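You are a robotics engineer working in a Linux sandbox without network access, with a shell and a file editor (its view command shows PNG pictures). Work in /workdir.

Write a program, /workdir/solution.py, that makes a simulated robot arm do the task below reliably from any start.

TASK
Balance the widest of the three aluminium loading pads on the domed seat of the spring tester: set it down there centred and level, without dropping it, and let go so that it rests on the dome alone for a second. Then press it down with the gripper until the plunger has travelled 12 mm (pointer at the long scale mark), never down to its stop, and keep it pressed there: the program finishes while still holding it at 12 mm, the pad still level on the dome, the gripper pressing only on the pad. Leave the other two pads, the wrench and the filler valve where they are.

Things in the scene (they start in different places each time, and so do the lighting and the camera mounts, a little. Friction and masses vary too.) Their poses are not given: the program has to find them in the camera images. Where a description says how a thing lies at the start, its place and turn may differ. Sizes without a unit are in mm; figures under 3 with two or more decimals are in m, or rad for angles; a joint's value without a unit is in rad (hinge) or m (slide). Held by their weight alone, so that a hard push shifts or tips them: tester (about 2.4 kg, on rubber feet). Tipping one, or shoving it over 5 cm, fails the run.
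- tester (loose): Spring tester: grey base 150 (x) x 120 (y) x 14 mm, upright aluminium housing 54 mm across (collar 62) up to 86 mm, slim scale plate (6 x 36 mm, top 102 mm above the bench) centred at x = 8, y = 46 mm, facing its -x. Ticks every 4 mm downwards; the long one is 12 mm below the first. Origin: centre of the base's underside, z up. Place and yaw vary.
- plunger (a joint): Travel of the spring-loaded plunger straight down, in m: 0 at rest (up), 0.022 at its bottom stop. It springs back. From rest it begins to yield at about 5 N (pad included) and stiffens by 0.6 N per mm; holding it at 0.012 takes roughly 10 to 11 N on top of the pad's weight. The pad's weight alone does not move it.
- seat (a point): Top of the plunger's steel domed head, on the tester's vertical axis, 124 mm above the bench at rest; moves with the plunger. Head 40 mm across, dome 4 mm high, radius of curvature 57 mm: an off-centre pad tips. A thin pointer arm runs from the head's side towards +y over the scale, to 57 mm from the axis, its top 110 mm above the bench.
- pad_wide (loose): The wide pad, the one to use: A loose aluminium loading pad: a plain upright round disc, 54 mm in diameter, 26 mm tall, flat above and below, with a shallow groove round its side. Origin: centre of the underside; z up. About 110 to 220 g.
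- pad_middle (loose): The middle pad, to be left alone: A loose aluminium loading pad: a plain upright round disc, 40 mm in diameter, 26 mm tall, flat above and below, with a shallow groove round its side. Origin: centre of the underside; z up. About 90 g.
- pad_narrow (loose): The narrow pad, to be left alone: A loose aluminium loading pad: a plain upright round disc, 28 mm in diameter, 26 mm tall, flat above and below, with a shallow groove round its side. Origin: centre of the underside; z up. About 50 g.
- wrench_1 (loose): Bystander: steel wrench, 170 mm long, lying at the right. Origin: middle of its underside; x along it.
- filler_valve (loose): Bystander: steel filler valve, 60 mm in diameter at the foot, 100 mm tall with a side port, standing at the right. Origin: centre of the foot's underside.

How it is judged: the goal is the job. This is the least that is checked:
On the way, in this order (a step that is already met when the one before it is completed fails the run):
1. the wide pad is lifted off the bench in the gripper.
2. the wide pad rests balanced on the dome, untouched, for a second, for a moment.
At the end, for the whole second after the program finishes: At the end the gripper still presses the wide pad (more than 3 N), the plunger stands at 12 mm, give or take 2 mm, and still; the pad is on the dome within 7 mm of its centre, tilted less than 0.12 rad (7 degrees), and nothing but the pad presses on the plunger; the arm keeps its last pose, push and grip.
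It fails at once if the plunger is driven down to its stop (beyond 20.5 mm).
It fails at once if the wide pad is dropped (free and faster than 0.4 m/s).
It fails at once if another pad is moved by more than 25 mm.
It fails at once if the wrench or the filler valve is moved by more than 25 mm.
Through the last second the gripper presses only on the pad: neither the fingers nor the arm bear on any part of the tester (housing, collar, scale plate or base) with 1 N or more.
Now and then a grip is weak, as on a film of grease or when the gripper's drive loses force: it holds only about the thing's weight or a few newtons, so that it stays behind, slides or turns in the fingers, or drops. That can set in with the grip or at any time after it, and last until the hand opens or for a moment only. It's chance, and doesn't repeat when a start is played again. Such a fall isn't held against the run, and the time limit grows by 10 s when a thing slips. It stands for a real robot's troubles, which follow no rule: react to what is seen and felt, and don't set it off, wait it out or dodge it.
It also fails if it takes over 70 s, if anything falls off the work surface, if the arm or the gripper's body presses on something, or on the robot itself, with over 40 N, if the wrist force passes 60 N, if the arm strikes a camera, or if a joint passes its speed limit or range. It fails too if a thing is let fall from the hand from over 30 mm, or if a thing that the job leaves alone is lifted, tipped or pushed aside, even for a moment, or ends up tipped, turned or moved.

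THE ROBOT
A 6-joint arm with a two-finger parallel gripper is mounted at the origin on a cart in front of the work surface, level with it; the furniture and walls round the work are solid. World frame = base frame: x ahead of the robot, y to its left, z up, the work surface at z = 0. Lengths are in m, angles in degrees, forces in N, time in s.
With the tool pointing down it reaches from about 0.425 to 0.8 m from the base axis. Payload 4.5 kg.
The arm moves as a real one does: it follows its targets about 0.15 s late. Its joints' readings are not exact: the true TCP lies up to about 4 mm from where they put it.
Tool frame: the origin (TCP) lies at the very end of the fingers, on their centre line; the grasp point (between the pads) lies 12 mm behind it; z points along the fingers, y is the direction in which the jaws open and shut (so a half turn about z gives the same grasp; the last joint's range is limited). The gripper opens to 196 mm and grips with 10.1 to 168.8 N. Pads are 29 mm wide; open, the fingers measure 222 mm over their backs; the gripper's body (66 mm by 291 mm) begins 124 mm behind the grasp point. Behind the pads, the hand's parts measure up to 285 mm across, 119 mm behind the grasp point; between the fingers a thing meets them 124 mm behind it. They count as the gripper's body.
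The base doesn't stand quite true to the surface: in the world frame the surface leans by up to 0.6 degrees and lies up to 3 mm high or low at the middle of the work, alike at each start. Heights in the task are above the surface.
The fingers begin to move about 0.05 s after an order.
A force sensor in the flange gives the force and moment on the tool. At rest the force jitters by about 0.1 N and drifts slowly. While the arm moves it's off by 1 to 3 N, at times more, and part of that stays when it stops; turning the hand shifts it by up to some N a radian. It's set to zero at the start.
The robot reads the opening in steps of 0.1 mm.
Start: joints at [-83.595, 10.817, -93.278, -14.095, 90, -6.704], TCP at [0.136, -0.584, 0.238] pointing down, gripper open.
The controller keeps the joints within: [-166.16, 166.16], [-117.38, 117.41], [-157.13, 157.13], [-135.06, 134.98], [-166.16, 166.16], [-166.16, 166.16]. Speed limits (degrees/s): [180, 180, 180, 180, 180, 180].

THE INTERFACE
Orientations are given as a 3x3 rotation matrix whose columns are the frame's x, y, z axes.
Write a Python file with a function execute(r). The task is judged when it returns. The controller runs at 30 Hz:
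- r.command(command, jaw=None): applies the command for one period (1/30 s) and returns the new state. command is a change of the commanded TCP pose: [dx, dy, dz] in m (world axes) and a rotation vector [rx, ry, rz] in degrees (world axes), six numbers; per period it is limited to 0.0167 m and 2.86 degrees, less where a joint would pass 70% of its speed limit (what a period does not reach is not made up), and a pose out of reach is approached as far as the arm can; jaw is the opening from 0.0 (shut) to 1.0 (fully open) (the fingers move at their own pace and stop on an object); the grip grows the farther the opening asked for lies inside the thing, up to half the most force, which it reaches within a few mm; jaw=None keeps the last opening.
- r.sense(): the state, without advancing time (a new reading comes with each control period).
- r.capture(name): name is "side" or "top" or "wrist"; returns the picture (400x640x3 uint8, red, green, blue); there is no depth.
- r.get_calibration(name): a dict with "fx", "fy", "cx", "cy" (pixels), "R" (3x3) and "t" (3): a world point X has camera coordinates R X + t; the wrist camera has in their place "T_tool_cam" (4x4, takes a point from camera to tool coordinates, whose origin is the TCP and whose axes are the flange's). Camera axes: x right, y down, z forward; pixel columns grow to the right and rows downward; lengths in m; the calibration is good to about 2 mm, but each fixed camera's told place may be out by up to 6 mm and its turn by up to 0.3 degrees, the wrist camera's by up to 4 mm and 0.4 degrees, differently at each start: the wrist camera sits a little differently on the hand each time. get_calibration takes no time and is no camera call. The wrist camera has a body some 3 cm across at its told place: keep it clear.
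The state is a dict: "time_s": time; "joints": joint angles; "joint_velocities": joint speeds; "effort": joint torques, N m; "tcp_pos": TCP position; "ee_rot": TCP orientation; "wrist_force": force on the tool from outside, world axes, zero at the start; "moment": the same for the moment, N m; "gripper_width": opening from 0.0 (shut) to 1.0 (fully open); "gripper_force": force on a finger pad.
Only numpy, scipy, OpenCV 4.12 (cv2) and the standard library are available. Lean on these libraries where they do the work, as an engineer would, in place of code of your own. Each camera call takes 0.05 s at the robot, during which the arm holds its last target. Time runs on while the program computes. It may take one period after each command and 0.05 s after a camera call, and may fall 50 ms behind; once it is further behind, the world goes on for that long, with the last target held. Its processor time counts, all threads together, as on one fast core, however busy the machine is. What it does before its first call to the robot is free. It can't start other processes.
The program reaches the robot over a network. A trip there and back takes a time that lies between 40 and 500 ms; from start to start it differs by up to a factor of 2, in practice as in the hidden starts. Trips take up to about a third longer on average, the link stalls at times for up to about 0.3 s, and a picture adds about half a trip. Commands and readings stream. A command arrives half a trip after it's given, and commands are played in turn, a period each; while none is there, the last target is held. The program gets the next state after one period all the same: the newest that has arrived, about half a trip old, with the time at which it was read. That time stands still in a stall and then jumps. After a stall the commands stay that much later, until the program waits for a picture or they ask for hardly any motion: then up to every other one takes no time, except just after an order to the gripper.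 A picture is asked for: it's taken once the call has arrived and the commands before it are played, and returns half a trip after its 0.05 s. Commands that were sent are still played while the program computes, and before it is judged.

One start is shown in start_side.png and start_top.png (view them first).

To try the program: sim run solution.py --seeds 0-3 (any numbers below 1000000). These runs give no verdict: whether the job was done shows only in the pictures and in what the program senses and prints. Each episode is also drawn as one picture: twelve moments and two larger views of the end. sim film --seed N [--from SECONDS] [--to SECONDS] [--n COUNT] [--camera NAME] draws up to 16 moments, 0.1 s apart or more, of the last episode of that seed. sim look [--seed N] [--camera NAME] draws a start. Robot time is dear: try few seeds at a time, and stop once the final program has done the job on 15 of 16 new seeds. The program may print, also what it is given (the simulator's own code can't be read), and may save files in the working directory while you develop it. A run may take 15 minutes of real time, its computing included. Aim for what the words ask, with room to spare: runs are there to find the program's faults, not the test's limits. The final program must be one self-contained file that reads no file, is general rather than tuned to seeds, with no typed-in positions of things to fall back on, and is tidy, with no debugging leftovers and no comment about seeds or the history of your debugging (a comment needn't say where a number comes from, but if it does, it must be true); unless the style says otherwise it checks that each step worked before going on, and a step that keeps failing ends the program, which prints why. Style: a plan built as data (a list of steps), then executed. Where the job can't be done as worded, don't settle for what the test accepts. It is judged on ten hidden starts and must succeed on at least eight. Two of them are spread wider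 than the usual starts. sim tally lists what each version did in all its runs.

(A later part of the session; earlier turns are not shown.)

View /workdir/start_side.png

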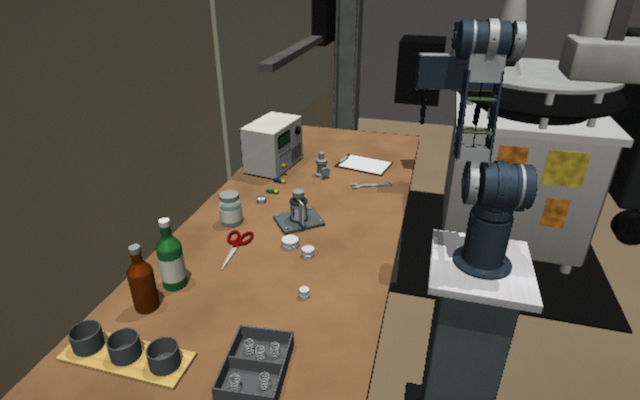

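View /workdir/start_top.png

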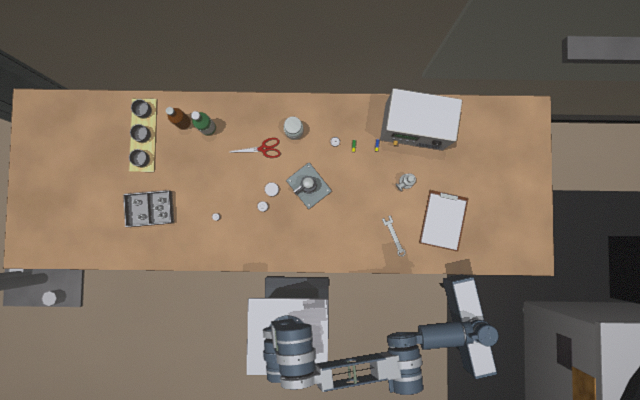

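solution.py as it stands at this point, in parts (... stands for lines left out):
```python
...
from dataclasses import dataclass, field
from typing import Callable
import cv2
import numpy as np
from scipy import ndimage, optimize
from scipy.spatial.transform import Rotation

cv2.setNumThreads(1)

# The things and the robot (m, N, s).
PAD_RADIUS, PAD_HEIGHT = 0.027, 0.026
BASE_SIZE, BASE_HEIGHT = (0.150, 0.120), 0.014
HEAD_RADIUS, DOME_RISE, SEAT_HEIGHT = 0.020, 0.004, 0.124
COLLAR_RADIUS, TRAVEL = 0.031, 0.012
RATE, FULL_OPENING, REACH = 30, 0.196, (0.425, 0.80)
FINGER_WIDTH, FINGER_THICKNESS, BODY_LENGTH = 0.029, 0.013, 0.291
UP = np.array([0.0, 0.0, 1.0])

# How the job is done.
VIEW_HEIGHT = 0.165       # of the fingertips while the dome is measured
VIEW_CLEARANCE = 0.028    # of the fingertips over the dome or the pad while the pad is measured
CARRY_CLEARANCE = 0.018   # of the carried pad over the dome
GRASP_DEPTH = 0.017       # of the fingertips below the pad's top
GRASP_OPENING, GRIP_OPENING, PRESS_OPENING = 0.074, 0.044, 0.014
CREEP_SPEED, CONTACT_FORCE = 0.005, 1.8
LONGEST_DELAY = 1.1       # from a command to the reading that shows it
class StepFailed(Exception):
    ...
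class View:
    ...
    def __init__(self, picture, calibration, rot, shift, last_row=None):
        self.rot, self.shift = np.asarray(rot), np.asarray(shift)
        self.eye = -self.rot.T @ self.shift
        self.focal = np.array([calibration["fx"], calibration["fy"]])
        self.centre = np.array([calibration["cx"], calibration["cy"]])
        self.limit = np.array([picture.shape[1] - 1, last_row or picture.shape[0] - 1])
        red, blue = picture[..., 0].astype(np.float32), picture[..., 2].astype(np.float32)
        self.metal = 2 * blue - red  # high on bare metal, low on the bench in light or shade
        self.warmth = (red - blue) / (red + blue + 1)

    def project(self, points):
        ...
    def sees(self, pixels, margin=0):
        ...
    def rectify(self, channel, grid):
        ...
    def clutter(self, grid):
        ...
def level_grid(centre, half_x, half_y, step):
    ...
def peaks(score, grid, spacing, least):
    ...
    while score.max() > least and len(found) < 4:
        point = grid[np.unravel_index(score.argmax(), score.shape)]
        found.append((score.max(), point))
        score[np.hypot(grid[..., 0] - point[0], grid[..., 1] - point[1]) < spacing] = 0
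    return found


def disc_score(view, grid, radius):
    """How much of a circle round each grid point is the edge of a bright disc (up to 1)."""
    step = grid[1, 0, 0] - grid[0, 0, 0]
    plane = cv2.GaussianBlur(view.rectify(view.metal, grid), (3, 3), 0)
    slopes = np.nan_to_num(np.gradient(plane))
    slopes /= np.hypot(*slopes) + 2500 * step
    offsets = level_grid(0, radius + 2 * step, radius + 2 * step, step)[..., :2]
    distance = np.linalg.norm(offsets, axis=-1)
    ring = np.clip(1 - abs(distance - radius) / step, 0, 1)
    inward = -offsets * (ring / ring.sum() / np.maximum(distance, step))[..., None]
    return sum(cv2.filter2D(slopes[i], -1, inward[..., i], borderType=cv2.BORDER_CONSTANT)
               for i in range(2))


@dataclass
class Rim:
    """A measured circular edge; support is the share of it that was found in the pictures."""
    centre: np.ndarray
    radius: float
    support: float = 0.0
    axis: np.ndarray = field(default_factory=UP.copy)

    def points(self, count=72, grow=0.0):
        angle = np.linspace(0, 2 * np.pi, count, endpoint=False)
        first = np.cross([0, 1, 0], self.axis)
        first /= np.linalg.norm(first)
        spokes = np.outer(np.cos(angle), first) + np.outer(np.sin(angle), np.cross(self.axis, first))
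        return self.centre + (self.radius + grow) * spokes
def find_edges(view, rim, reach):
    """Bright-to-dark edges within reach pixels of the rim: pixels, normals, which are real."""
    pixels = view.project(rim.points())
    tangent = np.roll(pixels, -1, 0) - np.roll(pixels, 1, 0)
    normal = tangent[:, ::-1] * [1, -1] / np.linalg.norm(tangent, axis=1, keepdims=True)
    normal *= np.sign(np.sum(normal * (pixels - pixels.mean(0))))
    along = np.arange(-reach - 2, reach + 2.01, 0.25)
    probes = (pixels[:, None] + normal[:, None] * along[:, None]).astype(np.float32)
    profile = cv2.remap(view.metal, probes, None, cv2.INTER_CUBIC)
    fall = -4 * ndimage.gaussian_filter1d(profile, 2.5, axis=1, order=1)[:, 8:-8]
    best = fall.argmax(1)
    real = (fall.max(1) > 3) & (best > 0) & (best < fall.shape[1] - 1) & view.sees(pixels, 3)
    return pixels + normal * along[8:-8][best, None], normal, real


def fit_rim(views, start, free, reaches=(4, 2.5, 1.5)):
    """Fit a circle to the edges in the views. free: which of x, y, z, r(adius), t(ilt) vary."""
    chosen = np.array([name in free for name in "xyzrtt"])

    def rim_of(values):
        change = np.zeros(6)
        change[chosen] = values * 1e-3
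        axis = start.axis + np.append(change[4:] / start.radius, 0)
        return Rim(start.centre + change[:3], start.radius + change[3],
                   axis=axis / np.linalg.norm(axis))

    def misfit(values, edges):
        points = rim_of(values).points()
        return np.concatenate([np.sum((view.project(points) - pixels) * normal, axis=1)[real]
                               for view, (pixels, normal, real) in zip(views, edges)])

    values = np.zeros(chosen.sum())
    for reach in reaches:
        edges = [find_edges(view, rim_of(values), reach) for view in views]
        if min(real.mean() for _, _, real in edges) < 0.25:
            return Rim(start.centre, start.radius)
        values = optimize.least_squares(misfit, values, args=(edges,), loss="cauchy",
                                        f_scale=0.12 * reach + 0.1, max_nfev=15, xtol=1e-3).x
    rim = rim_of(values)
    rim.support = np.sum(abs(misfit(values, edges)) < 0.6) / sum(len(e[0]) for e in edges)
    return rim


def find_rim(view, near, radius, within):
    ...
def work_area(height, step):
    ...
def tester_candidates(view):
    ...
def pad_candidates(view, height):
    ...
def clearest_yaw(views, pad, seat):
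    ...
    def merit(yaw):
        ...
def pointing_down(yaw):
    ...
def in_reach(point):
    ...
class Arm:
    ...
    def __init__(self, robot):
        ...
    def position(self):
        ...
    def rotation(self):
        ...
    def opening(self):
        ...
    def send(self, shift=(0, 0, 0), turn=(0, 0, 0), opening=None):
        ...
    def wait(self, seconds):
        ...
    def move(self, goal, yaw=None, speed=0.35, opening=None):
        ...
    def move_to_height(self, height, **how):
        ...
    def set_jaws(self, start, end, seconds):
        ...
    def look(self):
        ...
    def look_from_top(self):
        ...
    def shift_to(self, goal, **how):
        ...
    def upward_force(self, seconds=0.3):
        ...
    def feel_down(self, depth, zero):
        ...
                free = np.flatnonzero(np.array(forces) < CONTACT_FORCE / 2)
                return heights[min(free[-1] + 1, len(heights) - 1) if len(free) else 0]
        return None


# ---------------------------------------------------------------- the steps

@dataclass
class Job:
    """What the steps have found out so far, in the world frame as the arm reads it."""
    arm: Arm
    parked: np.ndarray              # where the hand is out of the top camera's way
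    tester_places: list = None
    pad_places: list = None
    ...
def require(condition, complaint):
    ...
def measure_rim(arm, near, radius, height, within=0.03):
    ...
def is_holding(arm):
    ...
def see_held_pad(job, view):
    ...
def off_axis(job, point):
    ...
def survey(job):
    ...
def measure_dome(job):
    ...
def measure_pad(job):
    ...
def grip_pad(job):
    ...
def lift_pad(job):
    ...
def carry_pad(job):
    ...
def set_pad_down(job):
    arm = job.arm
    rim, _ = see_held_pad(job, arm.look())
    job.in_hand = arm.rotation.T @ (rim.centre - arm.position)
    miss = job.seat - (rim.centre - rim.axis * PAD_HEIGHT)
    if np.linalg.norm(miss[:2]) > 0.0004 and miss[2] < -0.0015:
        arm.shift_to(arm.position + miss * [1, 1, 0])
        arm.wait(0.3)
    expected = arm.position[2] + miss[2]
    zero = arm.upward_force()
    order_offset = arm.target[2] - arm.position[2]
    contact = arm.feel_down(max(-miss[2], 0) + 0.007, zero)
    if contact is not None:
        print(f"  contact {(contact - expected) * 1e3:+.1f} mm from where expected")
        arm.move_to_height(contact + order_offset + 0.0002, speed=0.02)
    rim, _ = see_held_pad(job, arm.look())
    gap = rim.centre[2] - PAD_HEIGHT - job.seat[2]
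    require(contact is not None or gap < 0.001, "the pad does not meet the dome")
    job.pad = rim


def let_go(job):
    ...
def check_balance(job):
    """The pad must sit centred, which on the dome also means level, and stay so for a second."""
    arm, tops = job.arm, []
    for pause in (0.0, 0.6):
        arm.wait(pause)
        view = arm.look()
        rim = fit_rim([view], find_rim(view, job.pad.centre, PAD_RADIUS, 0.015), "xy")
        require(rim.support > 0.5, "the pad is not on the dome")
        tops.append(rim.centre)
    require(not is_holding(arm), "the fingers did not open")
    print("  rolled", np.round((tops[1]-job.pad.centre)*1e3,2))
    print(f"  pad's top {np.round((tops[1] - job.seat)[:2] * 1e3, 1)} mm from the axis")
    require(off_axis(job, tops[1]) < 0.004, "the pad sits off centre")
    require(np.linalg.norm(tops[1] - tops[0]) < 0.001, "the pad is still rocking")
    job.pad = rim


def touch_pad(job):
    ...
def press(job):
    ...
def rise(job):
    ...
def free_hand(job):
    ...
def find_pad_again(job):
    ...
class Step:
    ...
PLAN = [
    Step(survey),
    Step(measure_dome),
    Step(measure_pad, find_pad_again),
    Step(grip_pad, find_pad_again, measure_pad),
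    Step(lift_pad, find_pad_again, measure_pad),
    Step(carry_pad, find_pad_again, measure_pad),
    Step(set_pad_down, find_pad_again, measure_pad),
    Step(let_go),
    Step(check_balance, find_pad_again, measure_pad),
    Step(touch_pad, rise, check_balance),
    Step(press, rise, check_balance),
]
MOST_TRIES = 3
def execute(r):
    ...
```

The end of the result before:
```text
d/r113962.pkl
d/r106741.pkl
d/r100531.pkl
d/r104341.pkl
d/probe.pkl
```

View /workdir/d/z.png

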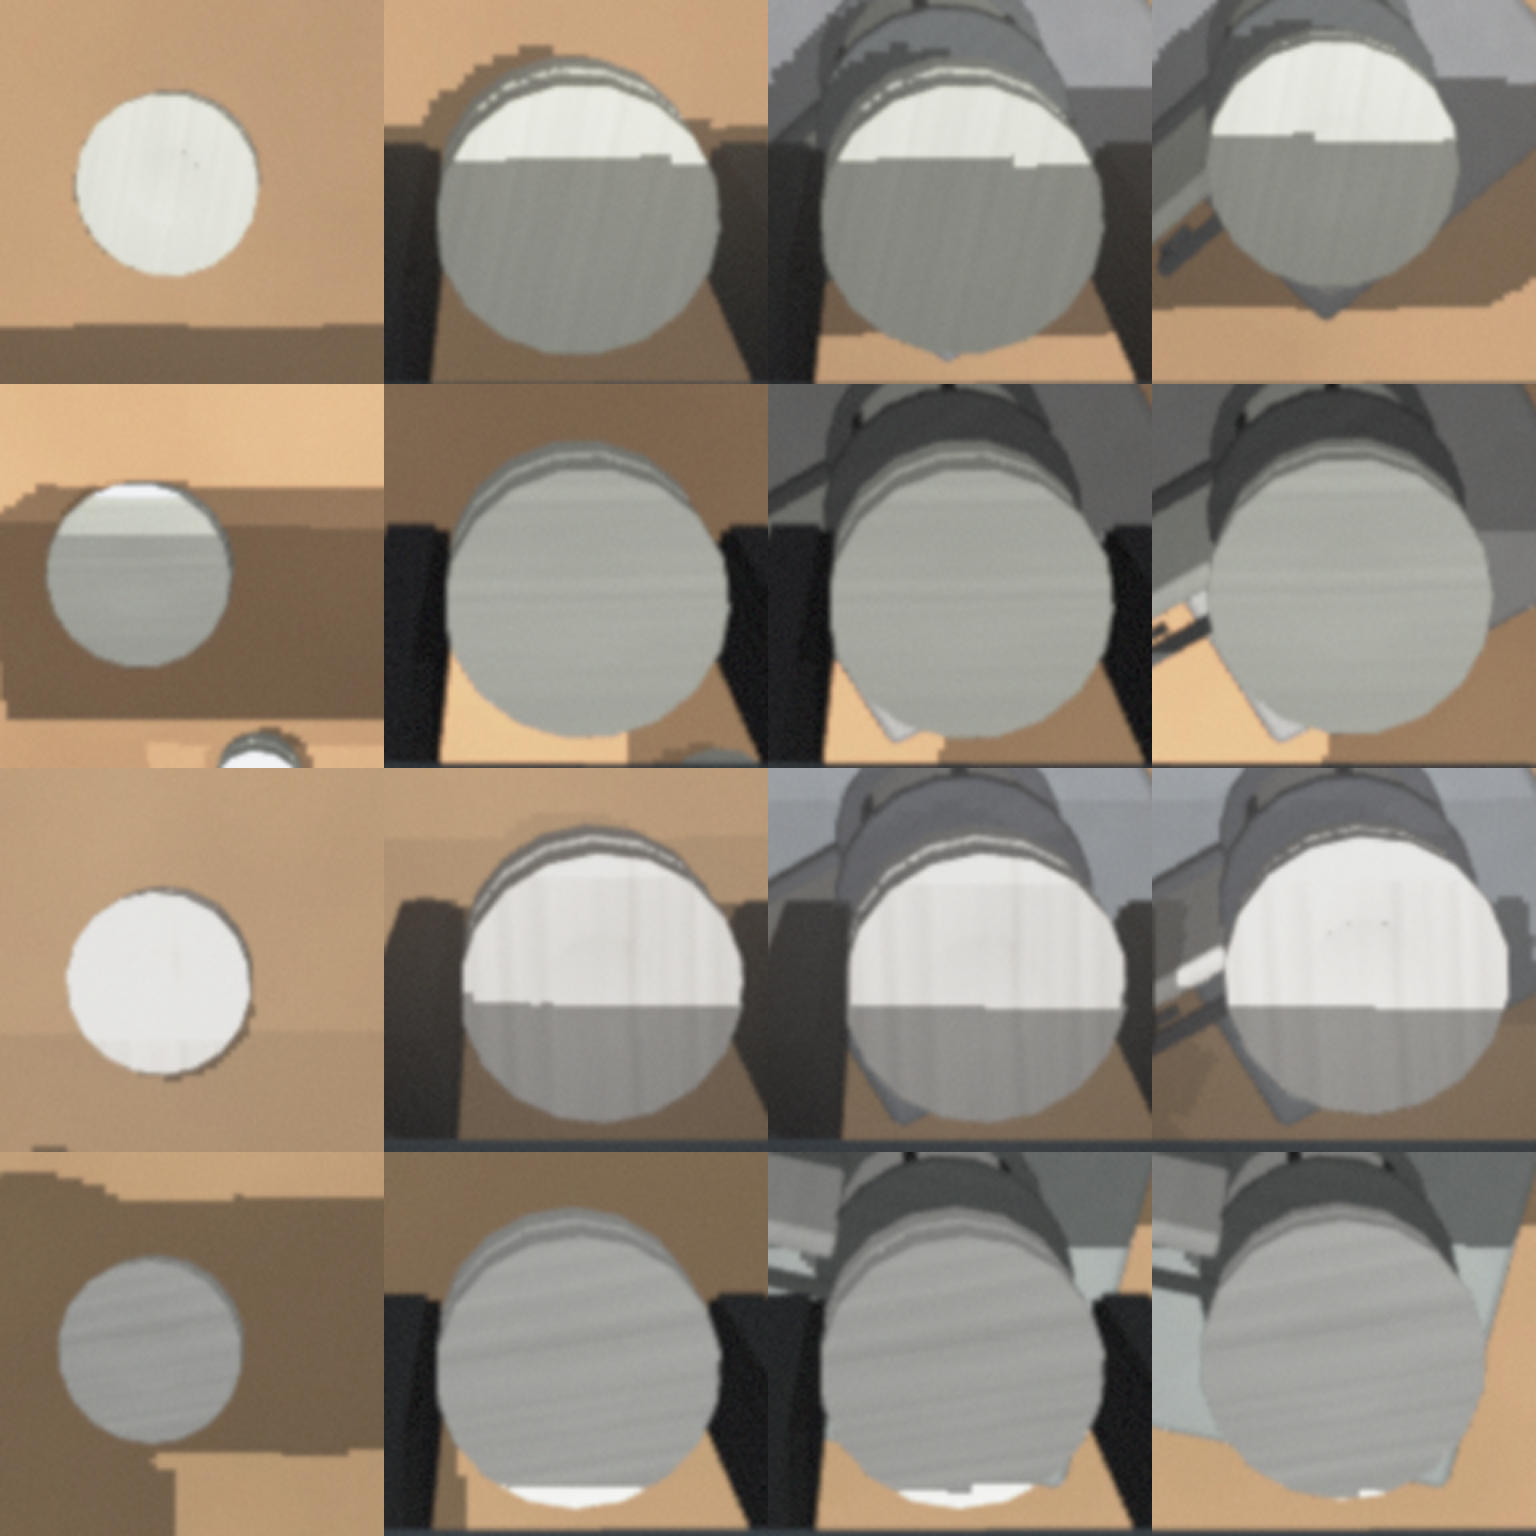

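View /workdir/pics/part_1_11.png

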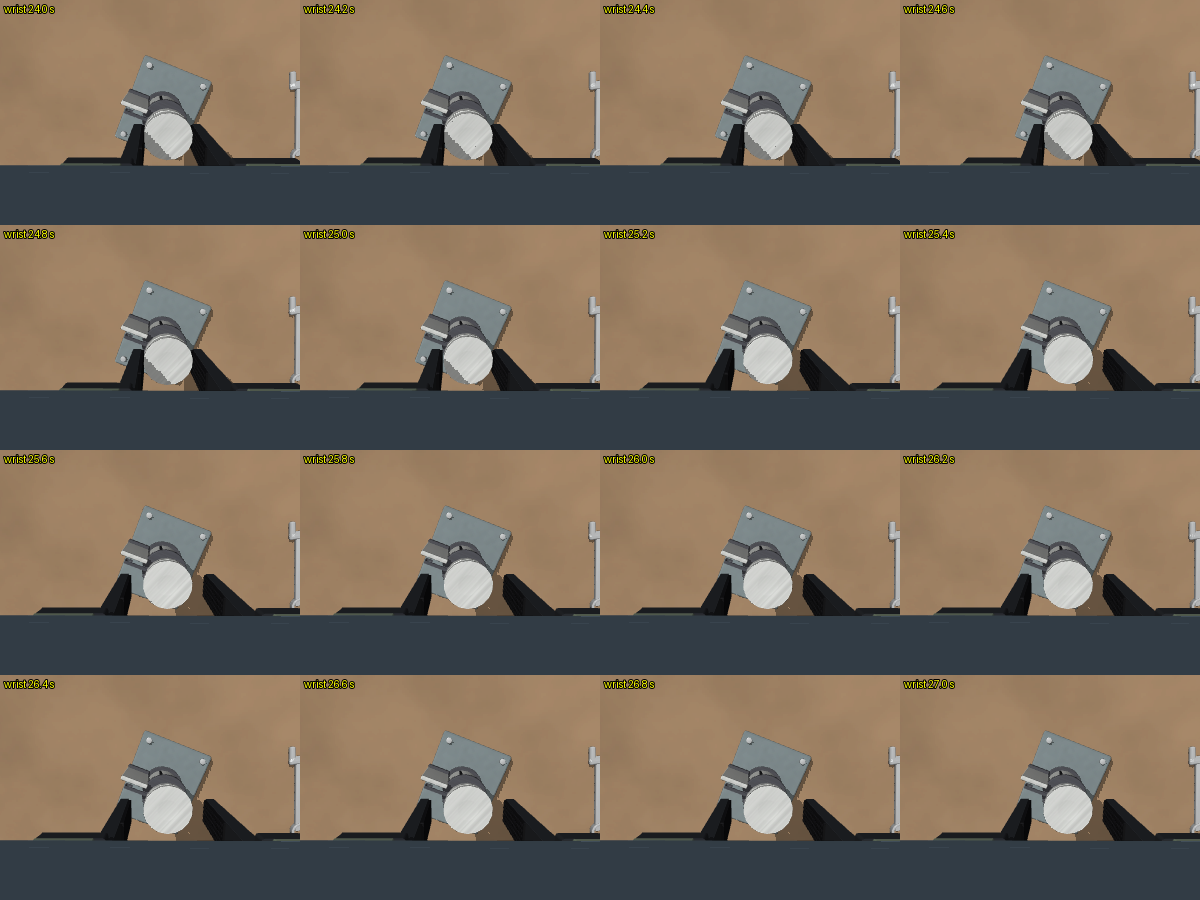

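```bash
cd /workdir; sim film --seed 9 --from 21.7 --to 24.7 --n 16 --camera wrist; sim film --seed 9 --from 22.4 --to 22.5 --n 2 --camera wrist; python3 -c "
import cv2,glob
for f in glob.glob('pics/part*'): print(f,cv2.imread(f).shape)
import pickle,numpy as np
o=[]
for n in('r106741','r100531'):
  cal,log,pics=pickle.load(open(f'd/{n}.pkl','rb'))
  W=[p[1][...,::-1] for p in pics if p[0]=='wrist']
  o.append(np.hstack([cv2.resize(W[k][150:290,293:413],None,fx=2.6,fy=2.6,interpolation=cv2.INTER_CUBIC) for k in(9,10,11,12,-1)]))
I=cv2.imread('pics/part_2_9.png')
T=[cv2.resize(I[y*225+95:y*225+170,x*300+130:x*300+205],(195,195),interpolation=cv2.INTER_CUBIC) for y in range(4) for x in range(4)]
o+=[np.hstack(T[:8]),np.hstack(T[8:])]
cv2.imwrite('d/z.png',np.vstack(o))"
```

View /workdir/d/z.png

```text
picture: /workdir/pics/part_2_9.png
picture: /workdir/pics/part_3_9.png
pics/part_1_11.png (900, 1200, 3)
pics/part_2_9.png (900, 1200, 3)
pics/part_3_9.png (450, 1200, 3)
pics/part_0_10.png (900, 1200, 3)
```

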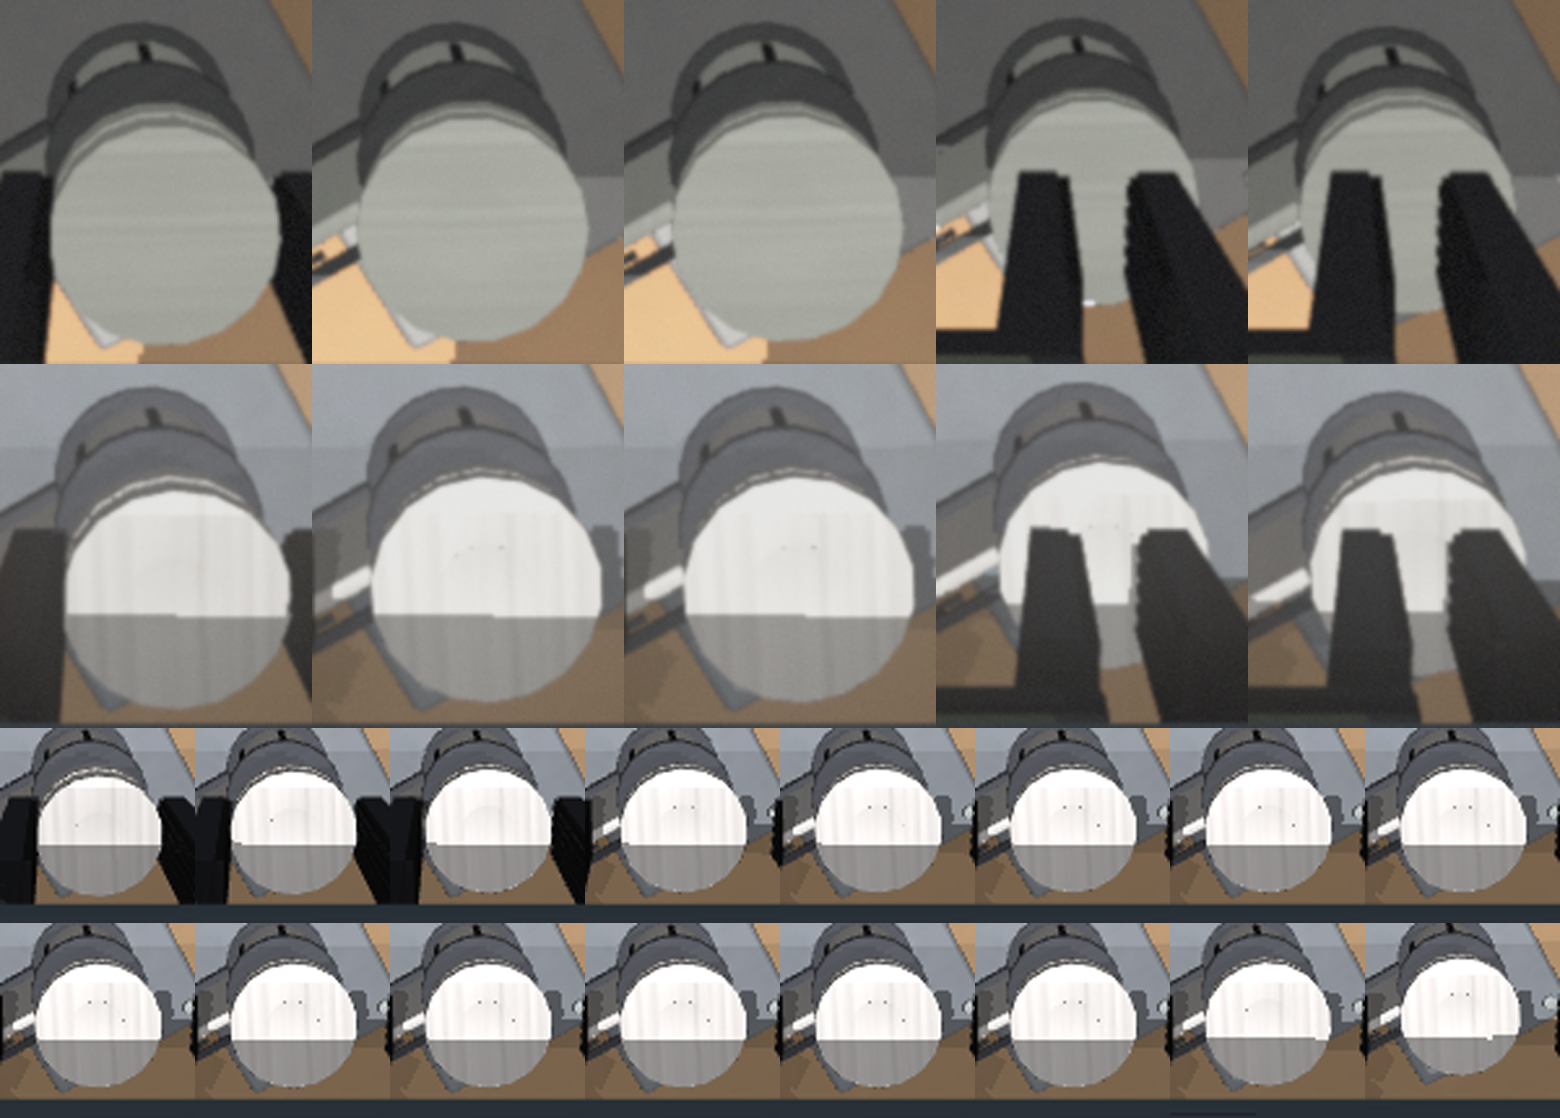

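```bash
cd /workdir; cat > off.py <<'E'
import pickle,numpy as np,cv2
import solution as S
from solution import *
np.set_printoptions(precision=2,suppress=True,linewidth=200)
def load(n):
    cal,log,pics=pickle.load(open(f'd/{n}.pkl','rb'));V=[]
    for k,p,s in pics:
        if k!='wrist':continue
        M=cal['wrist']['T_tool_cam'];rot=(s['ee_rot']@M[:3,:3]).T;eye=s['tcp_pos']+s['ee_rot']@M[:3,3]
        v=View(p,cal['wrist'],rot,-rot@eye,288);v.pic=p;v.s=s;V.append(v)
    return V,cal,log
def draw(v,rims,c,half=70,k=5.5):
    u=v.project(c).round().astype(int);x0,y0=u-half
    im=cv2.resize(v.pic[y0:y0+2*half,x0:x0+2*half,::-1],None,fx=k,fy=k,interpolation=cv2.INTER_CUBIC)
    for r in rims:
        for p in (v.project(r.points(60))-[x0,y0]+.5)*k-.5: cv2.circle(im,tuple(p.round().astype(int)),1,(0,0,255),-1)
    return im
E
cat > t2.py <<'E'
from off import *
o=[]
for n,h in (('r100531',[520.8,-174.4,127.1]),('r106741',[426.7,27.2,127.])):
    V,cal,log=load(n);h=np.array(h)/1e3
    rims=[Rim(h,.02),Rim(h-UP*.034,.031),Rim(h-UP*.1,.031)]
    print(V[0].s['ee_rot'][:,2]*1e3,V[9].s['ee_rot'][:,2]*1e3)
    p=fit_rim([V[9]],find_rim(V[9],h+UP*.03,.02678,.01),'xyz');print(p.centre*1e3,p.support)
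    o.append(np.hstack([draw(V[0],rims,h),draw(V[9],rims+[p,Rim(p.centre-UP*.026,.0268)],h)]))
cv2.imwrite('d/z.png',np.vstack(o))
E
python3 t2.py
```

View /workdir/d/z.png

```text
[    1.58    -0.3  -1000.  ] [    1.06     0.2  -1000.  ]
[ 521.16 -174.17  155.05] 0.8333333333333334
[    1.63    -0.29 -1000.  ] [    0.9    -0.1 -1000. ]
[427.04  27.58 155.98] 0.8472222222222222
```

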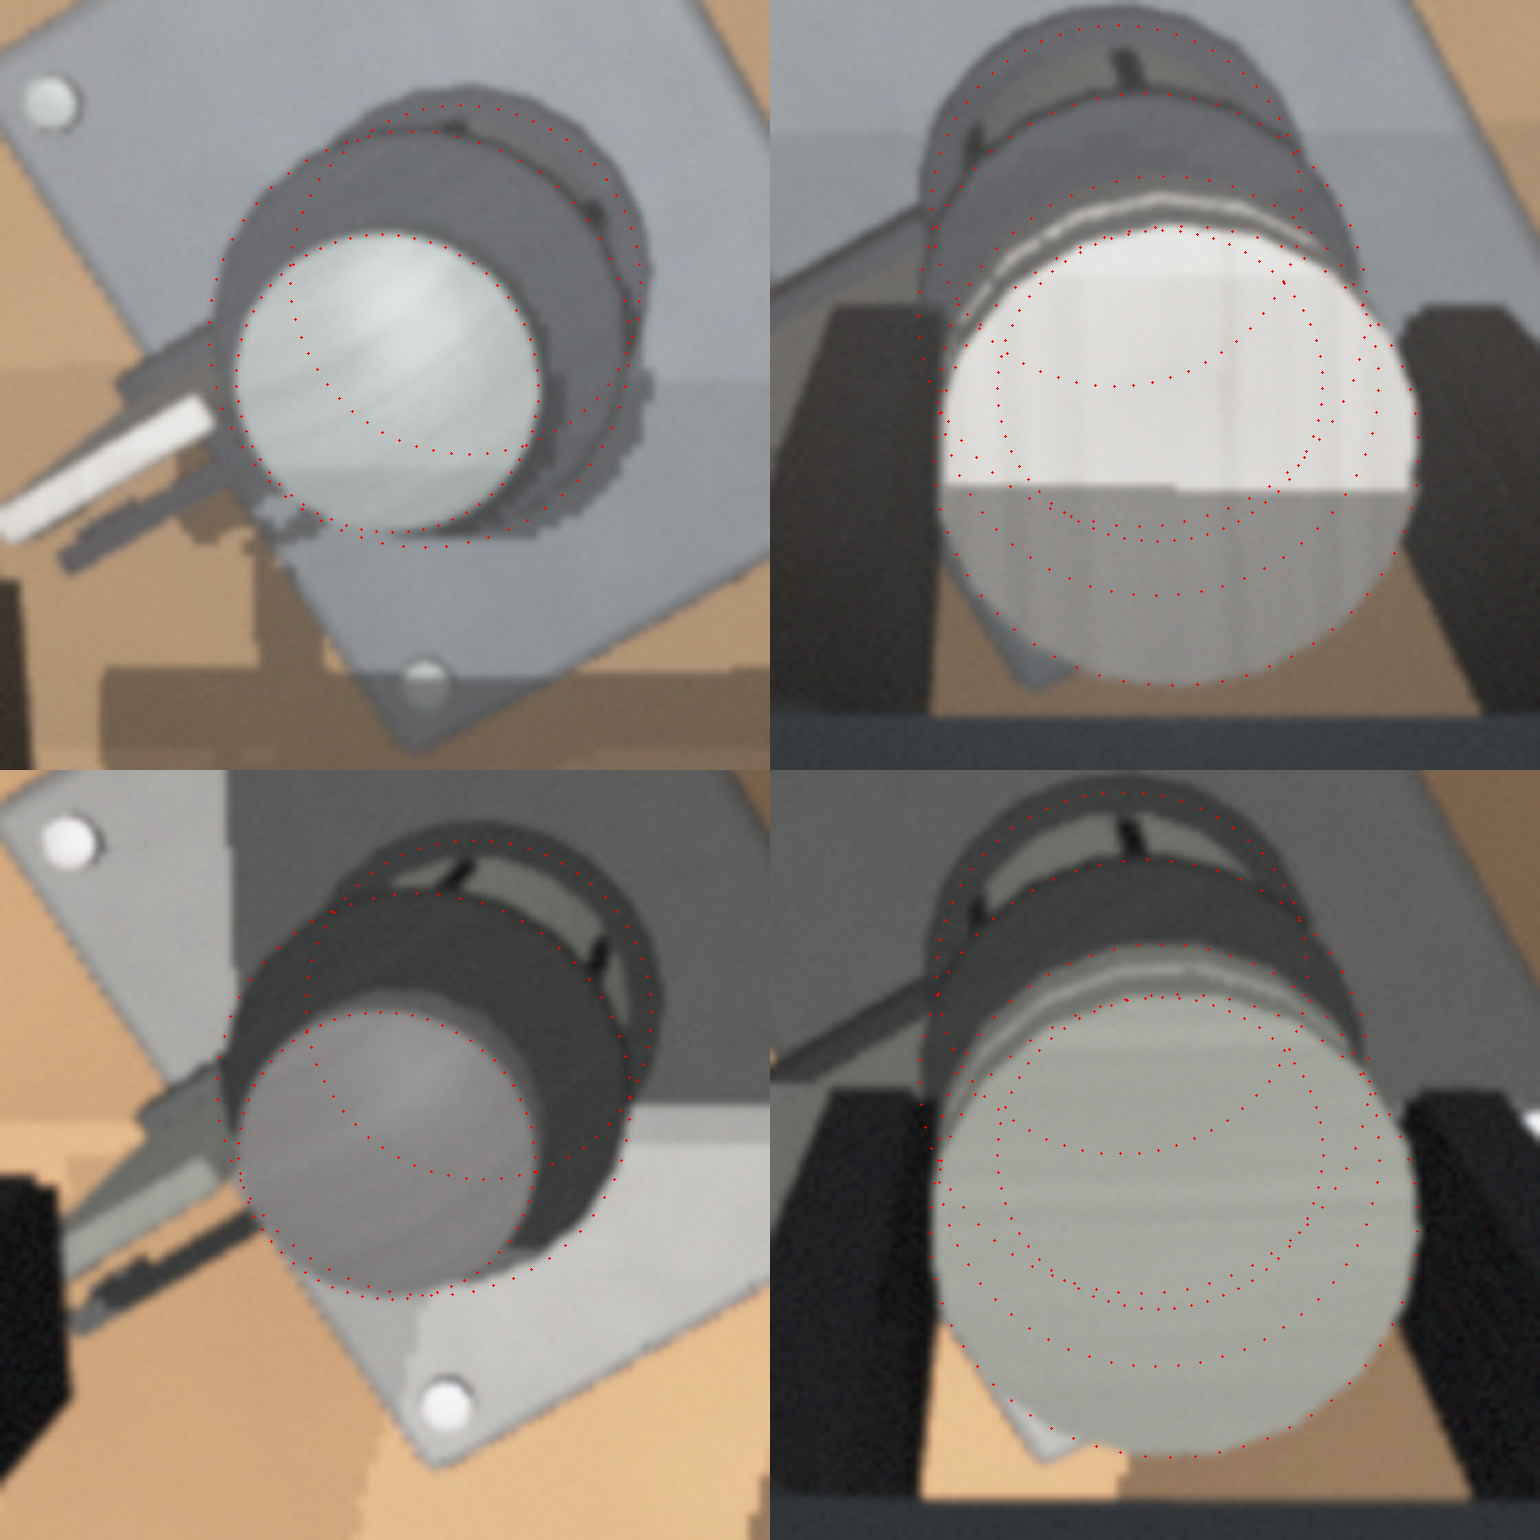

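```bash
cd /workdir; python3 - <<'E'
s=open('solution.py').read()
def rep(a,b):
    global s
    assert s.count(a)==1,(a,s.count(a)); s=s.replace(a,b)
rep("PAD_RADIUS, PAD_HEIGHT = 0.027, 0.026\n","PAD_RADIUS, PAD_HEIGHT = 0.0268, 0.026  # the mean radius of its outline, which has 20 flats\n")
rep("0.020, 0.004, 0.124","0.020, 0.0036, 0.124")
rep('''        red, blue = picture[..., 0].astype(np.float32), picture[..., 2].astype(np.float32)
''','''        self.colour = picture.astype(np.float32)
        red, blue = self.colour[..., 0], self.colour[..., 2]
''')
a=s.index("def disc_score");b=s.index("@dataclass\nclass Rim")
s=s[:a]+'''def disc_score(view, grid, radius):
    """How much of a circle round each grid point is an edge, best if brighter inside (up to 1)."""
    step = grid[1, 0, 0] - grid[0, 0, 0]
    plane = cv2.GaussianBlur(view.rectify(view.metal, grid), (3, 3), 0)
    slopes = np.nan_to_num(np.gradient(plane))
    slopes /= np.hypot(*slopes) + 2500 * step
    offsets = level_grid(0, radius + 2 * step, radius + 2 * step, step)[..., :2]
    distance = np.linalg.norm(offsets, axis=-1)
    ring = np.clip(1 - abs(distance - radius) / step, 0, 1)
    inward = -offsets.transpose(2, 0, 1) / np.maximum(distance, step)

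    def round_ring(values, weights):
        return cv2.filter2D(values, -1, weights * ring / ring.sum(), borderType=cv2.BORDER_CONSTANT)

    def doubled(x, y):  # directions with their angles doubled, so that opposite ones agree
        return x * x - y * y, 2 * x * y

    bright_inside = sum(map(round_ring, slopes, inward))
    either_way = sum(map(round_ring, doubled(*slopes), doubled(*inward)))
    return 0.35 * bright_inside + 0.65 * either_way


'''+s[b:]
a=s.index("    profile = cv2.remap(view.metal");b=s.index("def fit_rim")
s=s[:a]+'''    profile = cv2.remap(view.colour, probes, None, cv2.INTER_CUBIC)
    slope = 4 * ndimage.gaussian_filter1d(profile, 2.5, axis=1, order=1)[:, 8:-8]
    strength = np.sqrt(np.mean(slope ** 2, axis=2))
    inner = strength[:, 1:-1]
    crest = (inner >= strength[:, :-2]) & (inner > strength[:, 2:])
    crest &= inner > np.maximum(2.5, 0.2 * inner.max(1, keepdims=True))
    real = crest.any(1) & view.sees(pixels, 3)
    return pixels + normal * along[9:-9][crest.argmax(1), None], normal, real


'''+s[b:]
rep('"""Bright-to-dark edges within reach pixels of the rim: pixels, normals, which are real."""','"""The innermost clear edges within reach pixels of the rim: pixels, normals, which exist."""')
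rep("reaches=(4, 2.5, 1.5)):","reaches=(3, 2, 1.5)):")
open('solution.py','w').write(s)
E
cat > t3.py <<'E'
from off import *
import glob,sys
o=[]
def tri(vs,near,R):
    class A:
        lens=cal['wrist'];target=np.zeros(3);L=list(vs)
        def move(s,*a,**k):pass
        def look(s): return s.L.pop(0)
    return measure_rim(A(),near,R,0)[0]
for n in sys.argv[1:]:
    V,cal,log=load(n);print(n)
    _,_,pics=pickle.load(open(f'd/{n}.pkl','rb'));c=cal['top'];tv=View(pics[0][1],c,c['R'],c['t'])
    h=tri(V[:2],tester_candidates(tv)[0],.02);p=tri(V[2:4],pad_candidates(tv,.026)[0],PAD_RADIUS)
    row=[draw(V[0],[h],h.centre,55,3.5)]
    for k in range(4,12):
        v=V[k];t=v.s['tcp_pos']
        e=p.centre if k==4 else t+UP*.017
        if n=='r104341' and k>9: e=h.centre+UP*.03
        r=fit_rim([v],find_rim(v,e,PAD_RADIUS,.012),'xyz');r2=fit_rim([v],r,'xyzt')
        print(k,(r.centre-t)*1e3,(r.centre-h.centre)*1e3,round(r.support,2),'| tilt fit',(r2.centre-h.centre)*1e3,r2.axis[:2],round(r2.support,2))
        if k in(7,10,11): row.append(draw(v,[r],r.centre,55,3.5))
    o.append(np.hstack(row))
cv2.imwrite('d/z.png',np.vstack(o))
E
python3 t3.py r104341 r106741 r100531 r113962
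```

View /workdir/d/z.png

```text
r104341
  rim at [587.8  -1.9 128.1] mm, radius 20.04 mm, 100% seen
  rim at [460.8  93.6  31.5] mm, radius 26.80 mm, 100% seen
4 [ -0.18   0.57 -15.46] [-127.03   95.63  -96.53] 1.0 | tilt fit [-126.99   95.64  -96.36] [-0.  0.] 1.0
5 [ 0.5   3.56 17.71] [-126.85   99.25  -96.48] 0.97 | tilt fit [-126.72   99.29  -96.04] [-0.01 -0.  ] 0.94
6 [ 0.52  3.54 17.78] [-127.     99.22  -71.62] 0.97 | tilt fit [-126.93   99.23  -71.36] [-0. -0.] 0.97
7 [ 0.48  3.55 17.62] [ 0.52 -0.26 50.25] 0.97 | tilt fit [ 0.65 -0.23 50.73] [-0.01 -0.  ] 0.96
8 [ 0.52  3.59 17.77] [ 0.82  0.09 35.23] 0.96 | tilt fit [ 0.95  0.14 35.69] [-0.01 -0.  ] 0.97
9 [ 0.53  3.57 17.81] [ 0.46  0.21 28.36] 0.92 | tilt fit [ 0.57  0.22 28.73] [-0.   -0.01] 0.94
10 [  2.8    4.6  -11.46] [ 3.    1.16 31.26] 0.9 | tilt fit [ 2.37  1.04 28.6 ] [0.07 0.02] 0.97
11 [  2.54   4.54 -12.19] [ 2.81  1.09 30.72] 0.93 | tilt fit [ 2.24  0.98 28.33] [0.07 0.02] 0.97
r106741
  rim at [426.8  27.2 127. ] mm, radius 20.09 mm, 69% seen
  rim at [596.2 146.2  33.9] mm, radius 26.74 mm, 92% seen
4 [ -0.58   1.08 -15.47] [168.79 119.66 -93.73] 0.99 | tilt fit [168.67 119.61 -94.26] [ 0.01 -0.  ] 0.99
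5 [ 0.34  1.77 17.18] [168.99 121.42 -93.95] 0.93 | tilt fit [169.37 121.56 -92.62] [-0.03  0.01] 0.96
6 [ 0.39  1.79 17.38] [168.94 121.42 -68.9 ] 0.94 | tilt fit [169.19 121.51 -67.95] [-0.02  0.01] 0.96
7 [ 0.41  1.79 17.44] [ 0.5  -0.38 50.67] 0.92 | tilt fit [ 0.66 -0.29 51.29] [-0.02  0.01] 0.94
8 [ 0.31  1.8  17.33] [ 0.25  0.17 34.52] 0.86 | tilt fit [ 0.54  0.26 35.38] [-0.01 -0.  ] 0.9
9 [ 0.42  1.85 17.57] [ 0.07  0.27 28.38] 0.86 | tilt fit [ 0.42  0.4  29.55] [-0.02 -0.  ] 0.9
10 [ 2.73  3.26 20.39] [ 2.41  1.71 31.38] 0.85 | tilt fit [ 2.03  1.7  29.94] [0.02 0.05] 0.88
11 [ 3.25  2.68 21.03] [ 2.93  1.12 32.03] 0.85 | tilt fit [ 1.84  0.63 28.06] [0.07 0.02] 0.83
r100531
  rim at [ 520.8 -174.4  127.2] mm, radius 20.05 mm, 97% seen
  rim at [507.  191.   33.8] mm, radius 26.74 mm, 100% seen
4 [ -1.17   0.75 -17.27] [-14.79 365.74 -94.91] 1.0 | tilt fit [-14.72 365.75 -94.67] [-0.   -0.01] 1.0
5 [-0.08 -1.05 16.38] [-14.74 364.81 -94.39] 0.93 | tilt fit [-14.54 364.91 -93.71] [-0.01  0.  ] 0.92
6 [-0.03 -1.02 16.45] [-14.81 364.81 -69.47] 0.99 | tilt fit [-14.63 364.87 -68.82] [-0.01 -0.  ] 0.99
7 [-0.02 -1.02 16.41] [ 0.63 -0.15 50.09] 0.99 | tilt fit [ 0.78 -0.08 50.67] [-0.01  0.  ] 0.97
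8 [ 0.02 -1.01 16.53] [ 0.51 -0.14 34.36] 0.99 | tilt fit [ 0.66 -0.07 35.04] [-0.02 -0.01] 0.97
9 [-0.09 -1.01 16.25] [ 0.25  0.21 27.5 ] 0.9 | tilt fit [ 0.5   0.26 28.36] [-0.01 -0.01] 0.9
10 [ 3.64 -0.13 19.73] [ 3.95  1.11 31.03] 0.82 | tilt fit [ 3.17  0.85 28.15] [0.08 0.01] 0.99
11 [ 3.6  -0.26 19.7 ] [ 3.91  0.99 31.01] 0.79 | tilt fit [ 3.06  0.72 27.9 ] [0.08 0.01] 0.99
r113962
  rim at [ 619.7 -235.7  124.2] mm, radius 20.12 mm, 90% seen
  rim at [539.4 110.1  30.5] mm, radius 26.78 mm, 94% seen
4 [ -0.61   0.23 -15.21] [-80.83 345.61 -94.55] 0.97 | tilt fit [-80.72 345.56 -94.34] [ 0.   -0.02] 0.99
5 [ 0.63  3.58 18.48] [-80.44 349.16 -93.9 ] 0.94 | tilt fit [-80.21 349.17 -93.13] [-0.01 -0.01] 0.94
6 [ 0.63  3.6  18.45] [-80.55 349.17 -69.07] 0.92 | tilt fit [-80.24 349.15 -68.02] [-0.02 -0.02] 0.9
7 [ 0.52  3.6  18.09] [ 0.59 -0.12 49.69] 0.88 | tilt fit [ 0.77 -0.11 50.28] [-0.01 -0.01] 0.88
8 [ 0.53  3.6  18.28] [ 0.54 -0.22 34.5 ] 0.82 | tilt fit [ 0.72 -0.2  34.99] [-0.01 -0.  ] 0.83
9 [ 0.63  3.59 18.49] [ 0.45 -0.03 28.91] 0.85 | tilt fit [ 0.62 -0.02 29.51] [-0.01 -0.01] 0.85
10 [ 4.12  4.44 21.35] [ 3.84  0.88 31.73] 0.81 | tilt fit [ 3.4   0.8  30.28] [0.04 0.01] 0.76
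11 [ 9.  7. 17.] [-26.04   3.34 153.35] 0.0 | tilt fit [-26.04   3.34 153.35] [0. 0.] 0.0
```

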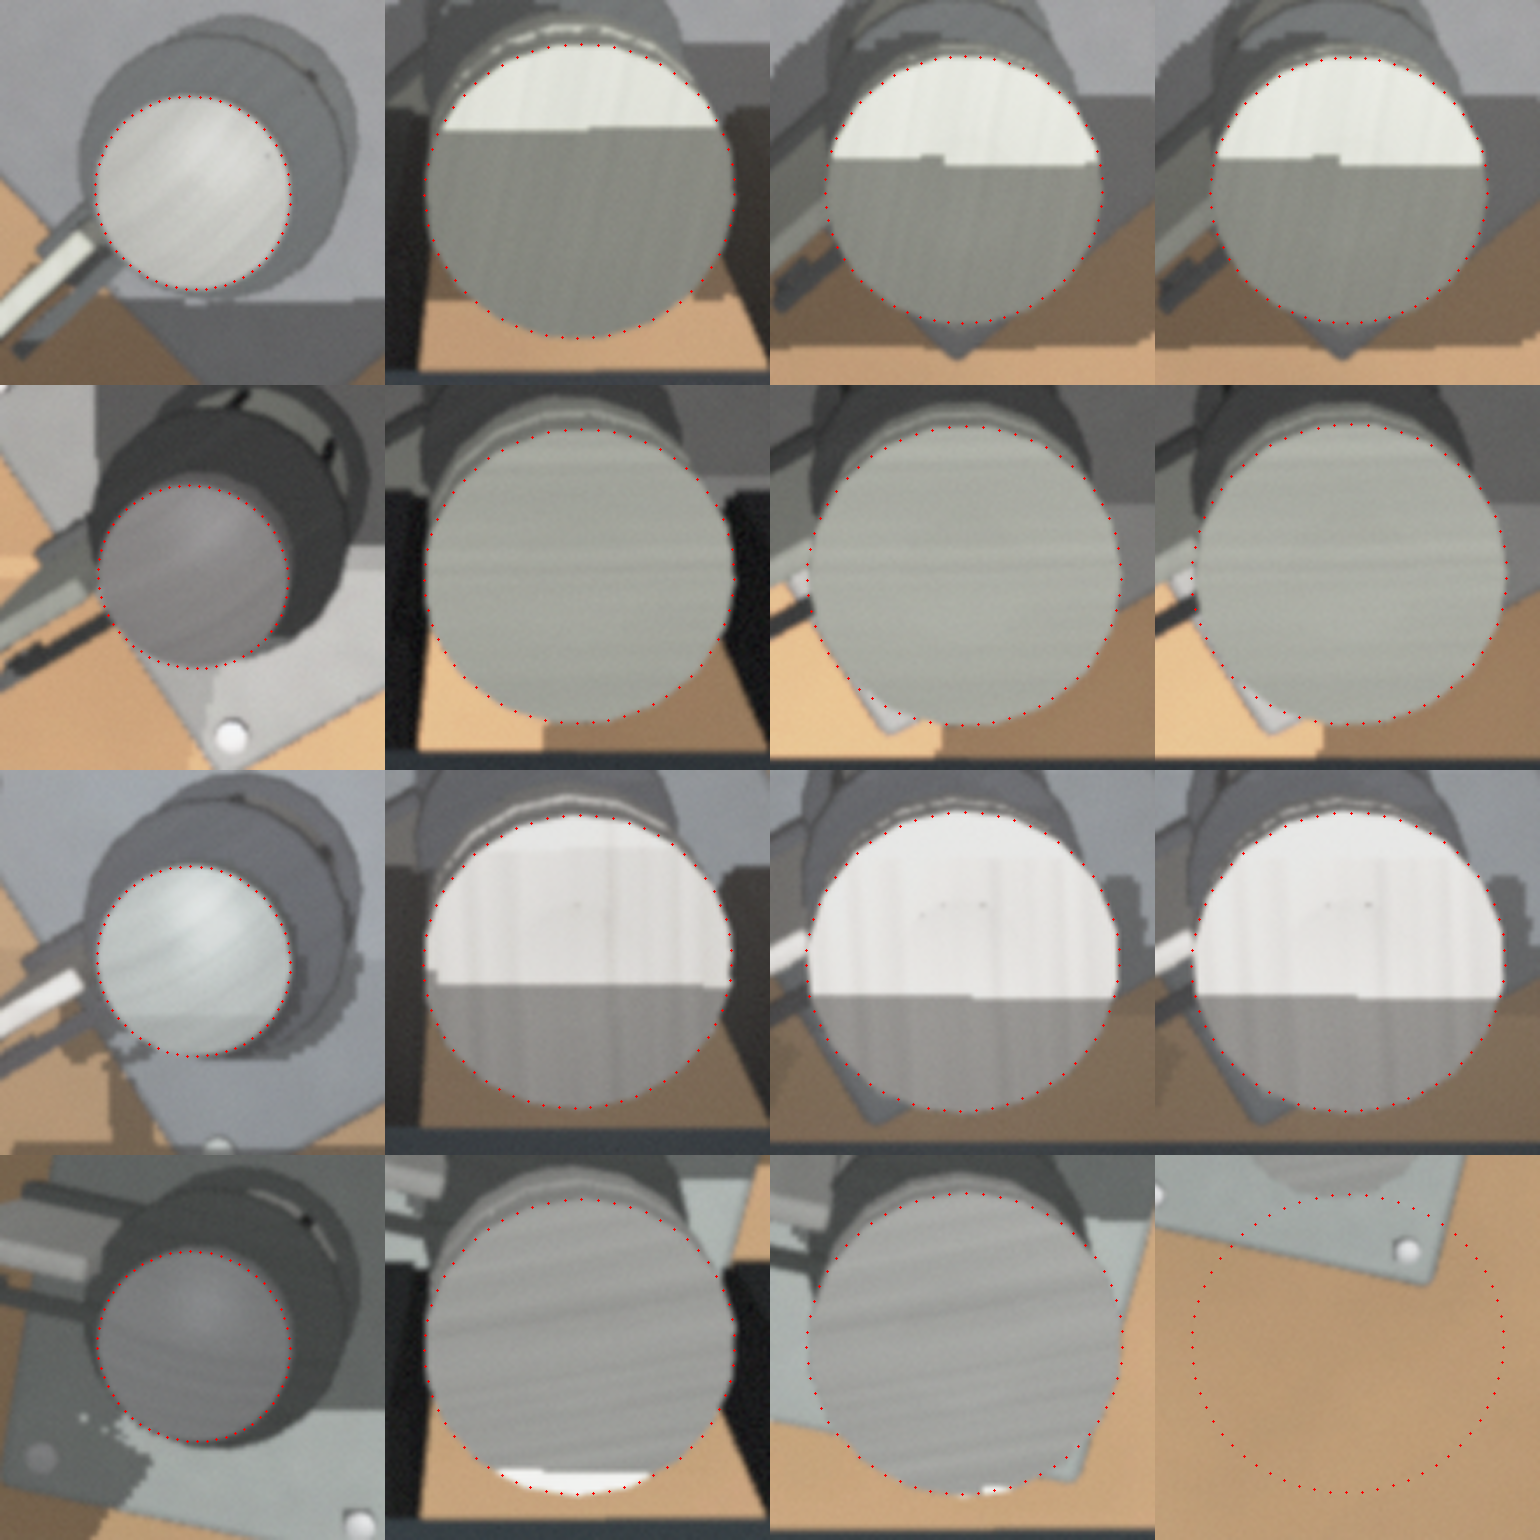

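```bash
cd /workdir; python3 - <<'E'
s=open('solution.py').read()
def rep(a,b):
    global s
    assert s.count(a)==1,(a,s.count(a)); s=s.replace(a,b)
rep('''        rim = fit_rim([view], find_rim(view, job.pad.centre, PAD_RADIUS, 0.015), "xy")
''','''        rim = fit_rim([view], find_rim(view, job.pad.centre, PAD_RADIUS, 0.015), "xyt")
''')
rep('''np.round((tops[1]-job.pad.centre)*1e3,2))''','''np.round((np.array(tops)-job.pad.centre)*1e3,2).tolist(), rim.axis.round(3), rim.support, 'was', np.round((job.pad.centre-job.seat)*1e3,2))''')
rep("order_offset + 0.0002","order_offset + 0.0005")
rep("off_axis(job, tops[1]) < 0.004","off_axis(job, tops[1]) < 0.0045")
open('solution.py','w').write(s)
E
cat > exp.py <<'E'

_m=measure_dome
def _md(job):
    _m(job); job.seat[0]+=-0.0003 if job.seat[0]>.5 else -0.0012
PLAN[1]=Step(_md)
E
cat solution.py exp.py rec.py > dev.py; sim run dev.py --seeds 9-11
```

```text
seed 9: ran (35.09 s, 0.21 s of it while the program computed)
  peaks (forces smoothed over 0.04 s; joint_speed as a share of its limit): {'wrist_N': 10.94, 'joint_speed': 0.26}
  printed:
      0.0 s  survey
      0.0 s  _md
      rim at [ 520.8 -174.4  127.2] mm, radius 20.03 mm, 97% seen
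      5.0 s  measure_pad
      rim at [507.1 191.   34.1] mm, radius 26.73 mm, 99% seen
      8.5 s  grip_pad
      pad [-0.5 -1.  -1.3] mm from where expected, 90% seen, grip 84 N
     12.8 s  lift_pad
      pad [ 0. -0.  0.] mm from where expected, 99% seen, grip 84 N
     14.0 s  carry_pad
      pad [ 0.1 -0.   0. ] mm from where expected, 96% seen, grip 84 N
     17.7 s  set_pad_down
      pad [-0.  0. -0.] mm from where expected, 99% seen, grip 84 N
      contact -1.9 mm from where expected
      pad [ 0.1 -0.   0.1] mm from where expected, 90% seen, grip 84 N
     21.2 s  let_go
     21.9 s  check_balance
      rolled [[0.98, -0.06, 0.0], [0.93, 0.8, 0.0]] [0.037 0.025 0.999] 1.0 was [-0.33  0.1  24.21]
      pad's top [0.6 0.9] mm from the axis
     24.1 s  touch_pad
      contact -0.1 mm from where expected
     28.5 s  press
      travel 11.1 mm, force 10.5 N
      travel 11.9 mm, force 10.9 N
    Done: holding the plunger at its mark.
    d/r100531.pkl
seed 10: ran (36.95 s, 0.19 s of it while the program computed)
  peaks (forces smoothed over 0.04 s; joint_speed as a share of its limit): {'wrist_N': 10.97, 'joint_speed': 0.26}
  printed:
      0.0 s  survey
      0.0 s  _md
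      rim at [ 619.8 -235.7  124.2] mm, radius 20.12 mm, 88% seen
      5.5 s  measure_pad
      rim at [539.4 110.1  30.5] mm, radius 26.78 mm, 94% seen
      9.2 s  grip_pad
      pad [-0.   3.5 -0.5] mm from where expected, 92% seen, grip 84 N
     13.8 s  lift_pad
      pad [0.1 0.  0.1] mm from where expected, 92% seen, grip 84 N
     15.0 s  carry_pad
      pad [-0.1  0.  -0.3] mm from where expected, 88% seen, grip 84 N
     19.0 s  set_pad_down
      pad [0.1 0.  0.4] mm from where expected, 82% seen, grip 84 N
      contact -0.7 mm from where expected
      pad [-0.  -0.  -0.1] mm from where expected, 83% seen, grip 84 N
     22.6 s  let_go
     23.3 s  check_balance
      rolled [[0.59, 1.48, 0.0], [0.51, 1.57, 0.0]] [0.017 0.053 0.998] 0.875 was [-0.28 -0.05 25.17]
      pad's top [0.2 1.5] mm from the axis
     25.7 s  touch_pad
      contact +2.3 mm from where expected
     29.9 s  press
      travel 10.8 mm, force 10.3 N
      travel 11.9 mm, force 11.2 N
    Done: holding the plunger at its mark.
    d/r113962.pkl
seed 11: ran (37.45 s, 0.17 s of it while the program computed)
  peaks (forces smoothed over 0.04 s; joint_speed as a share of its limit): {'wrist_N': 10.18, 'joint_speed': 0.22}
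  printed:
      0.0 s  survey
      0.0 s  _md
      rim at [ 397.6 -235.5  123.5] mm, radius 20.14 mm, 94% seen
      4.4 s  measure_pad
      rim at [466.  390.4  32.2] mm, radius 26.94 mm, 92% seen
      9.5 s  grip_pad
      pad [ 0.3 -0.9  0.8] mm from where expected, 97% seen, grip 84 N
     13.9 s  lift_pad
      pad [-0.  0. -0.] mm from where expected, 96% seen, grip 84 N
     15.1 s  carry_pad
      pad [-0.1  0.  -0.4] mm from where expected, 97% seen, grip 84 N
     20.6 s  set_pad_down
      pad [0.1 0.  0.2] mm from where expected, 96% seen, grip 84 N
      contact -0.8 mm from where expected
      pad [-0.1 -0.  -0.2] mm from where expected, 93% seen, grip 84 N
     23.9 s  let_go
     24.6 s  check_balance
      rolled [[-2.62, -0.56, 0.0], [-2.66, -0.44, 0.0]] [-0.088 -0.004  0.996] 0.9722222222222222 was [-0.36  0.2  25.08]
      pad's top [-3.  -0.2] mm from the axis
     26.8 s  touch_pad
      contact +2.2 mm from where expected
     30.9 s  press
      travel 11.4 mm, force 9.8 N
      travel 12.0 mm, force 10.1 N
    Done: holding the plunger at its mark.
    d/r114914.pkl
seed 9 drawn, picture: /workdir/pics/film_9_9.png
seed 10 drawn, picture: /workdir/pics/film_9_10.png
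seed 11 drawn, picture: /workdir/pics/film_9_11.png
3 run
```

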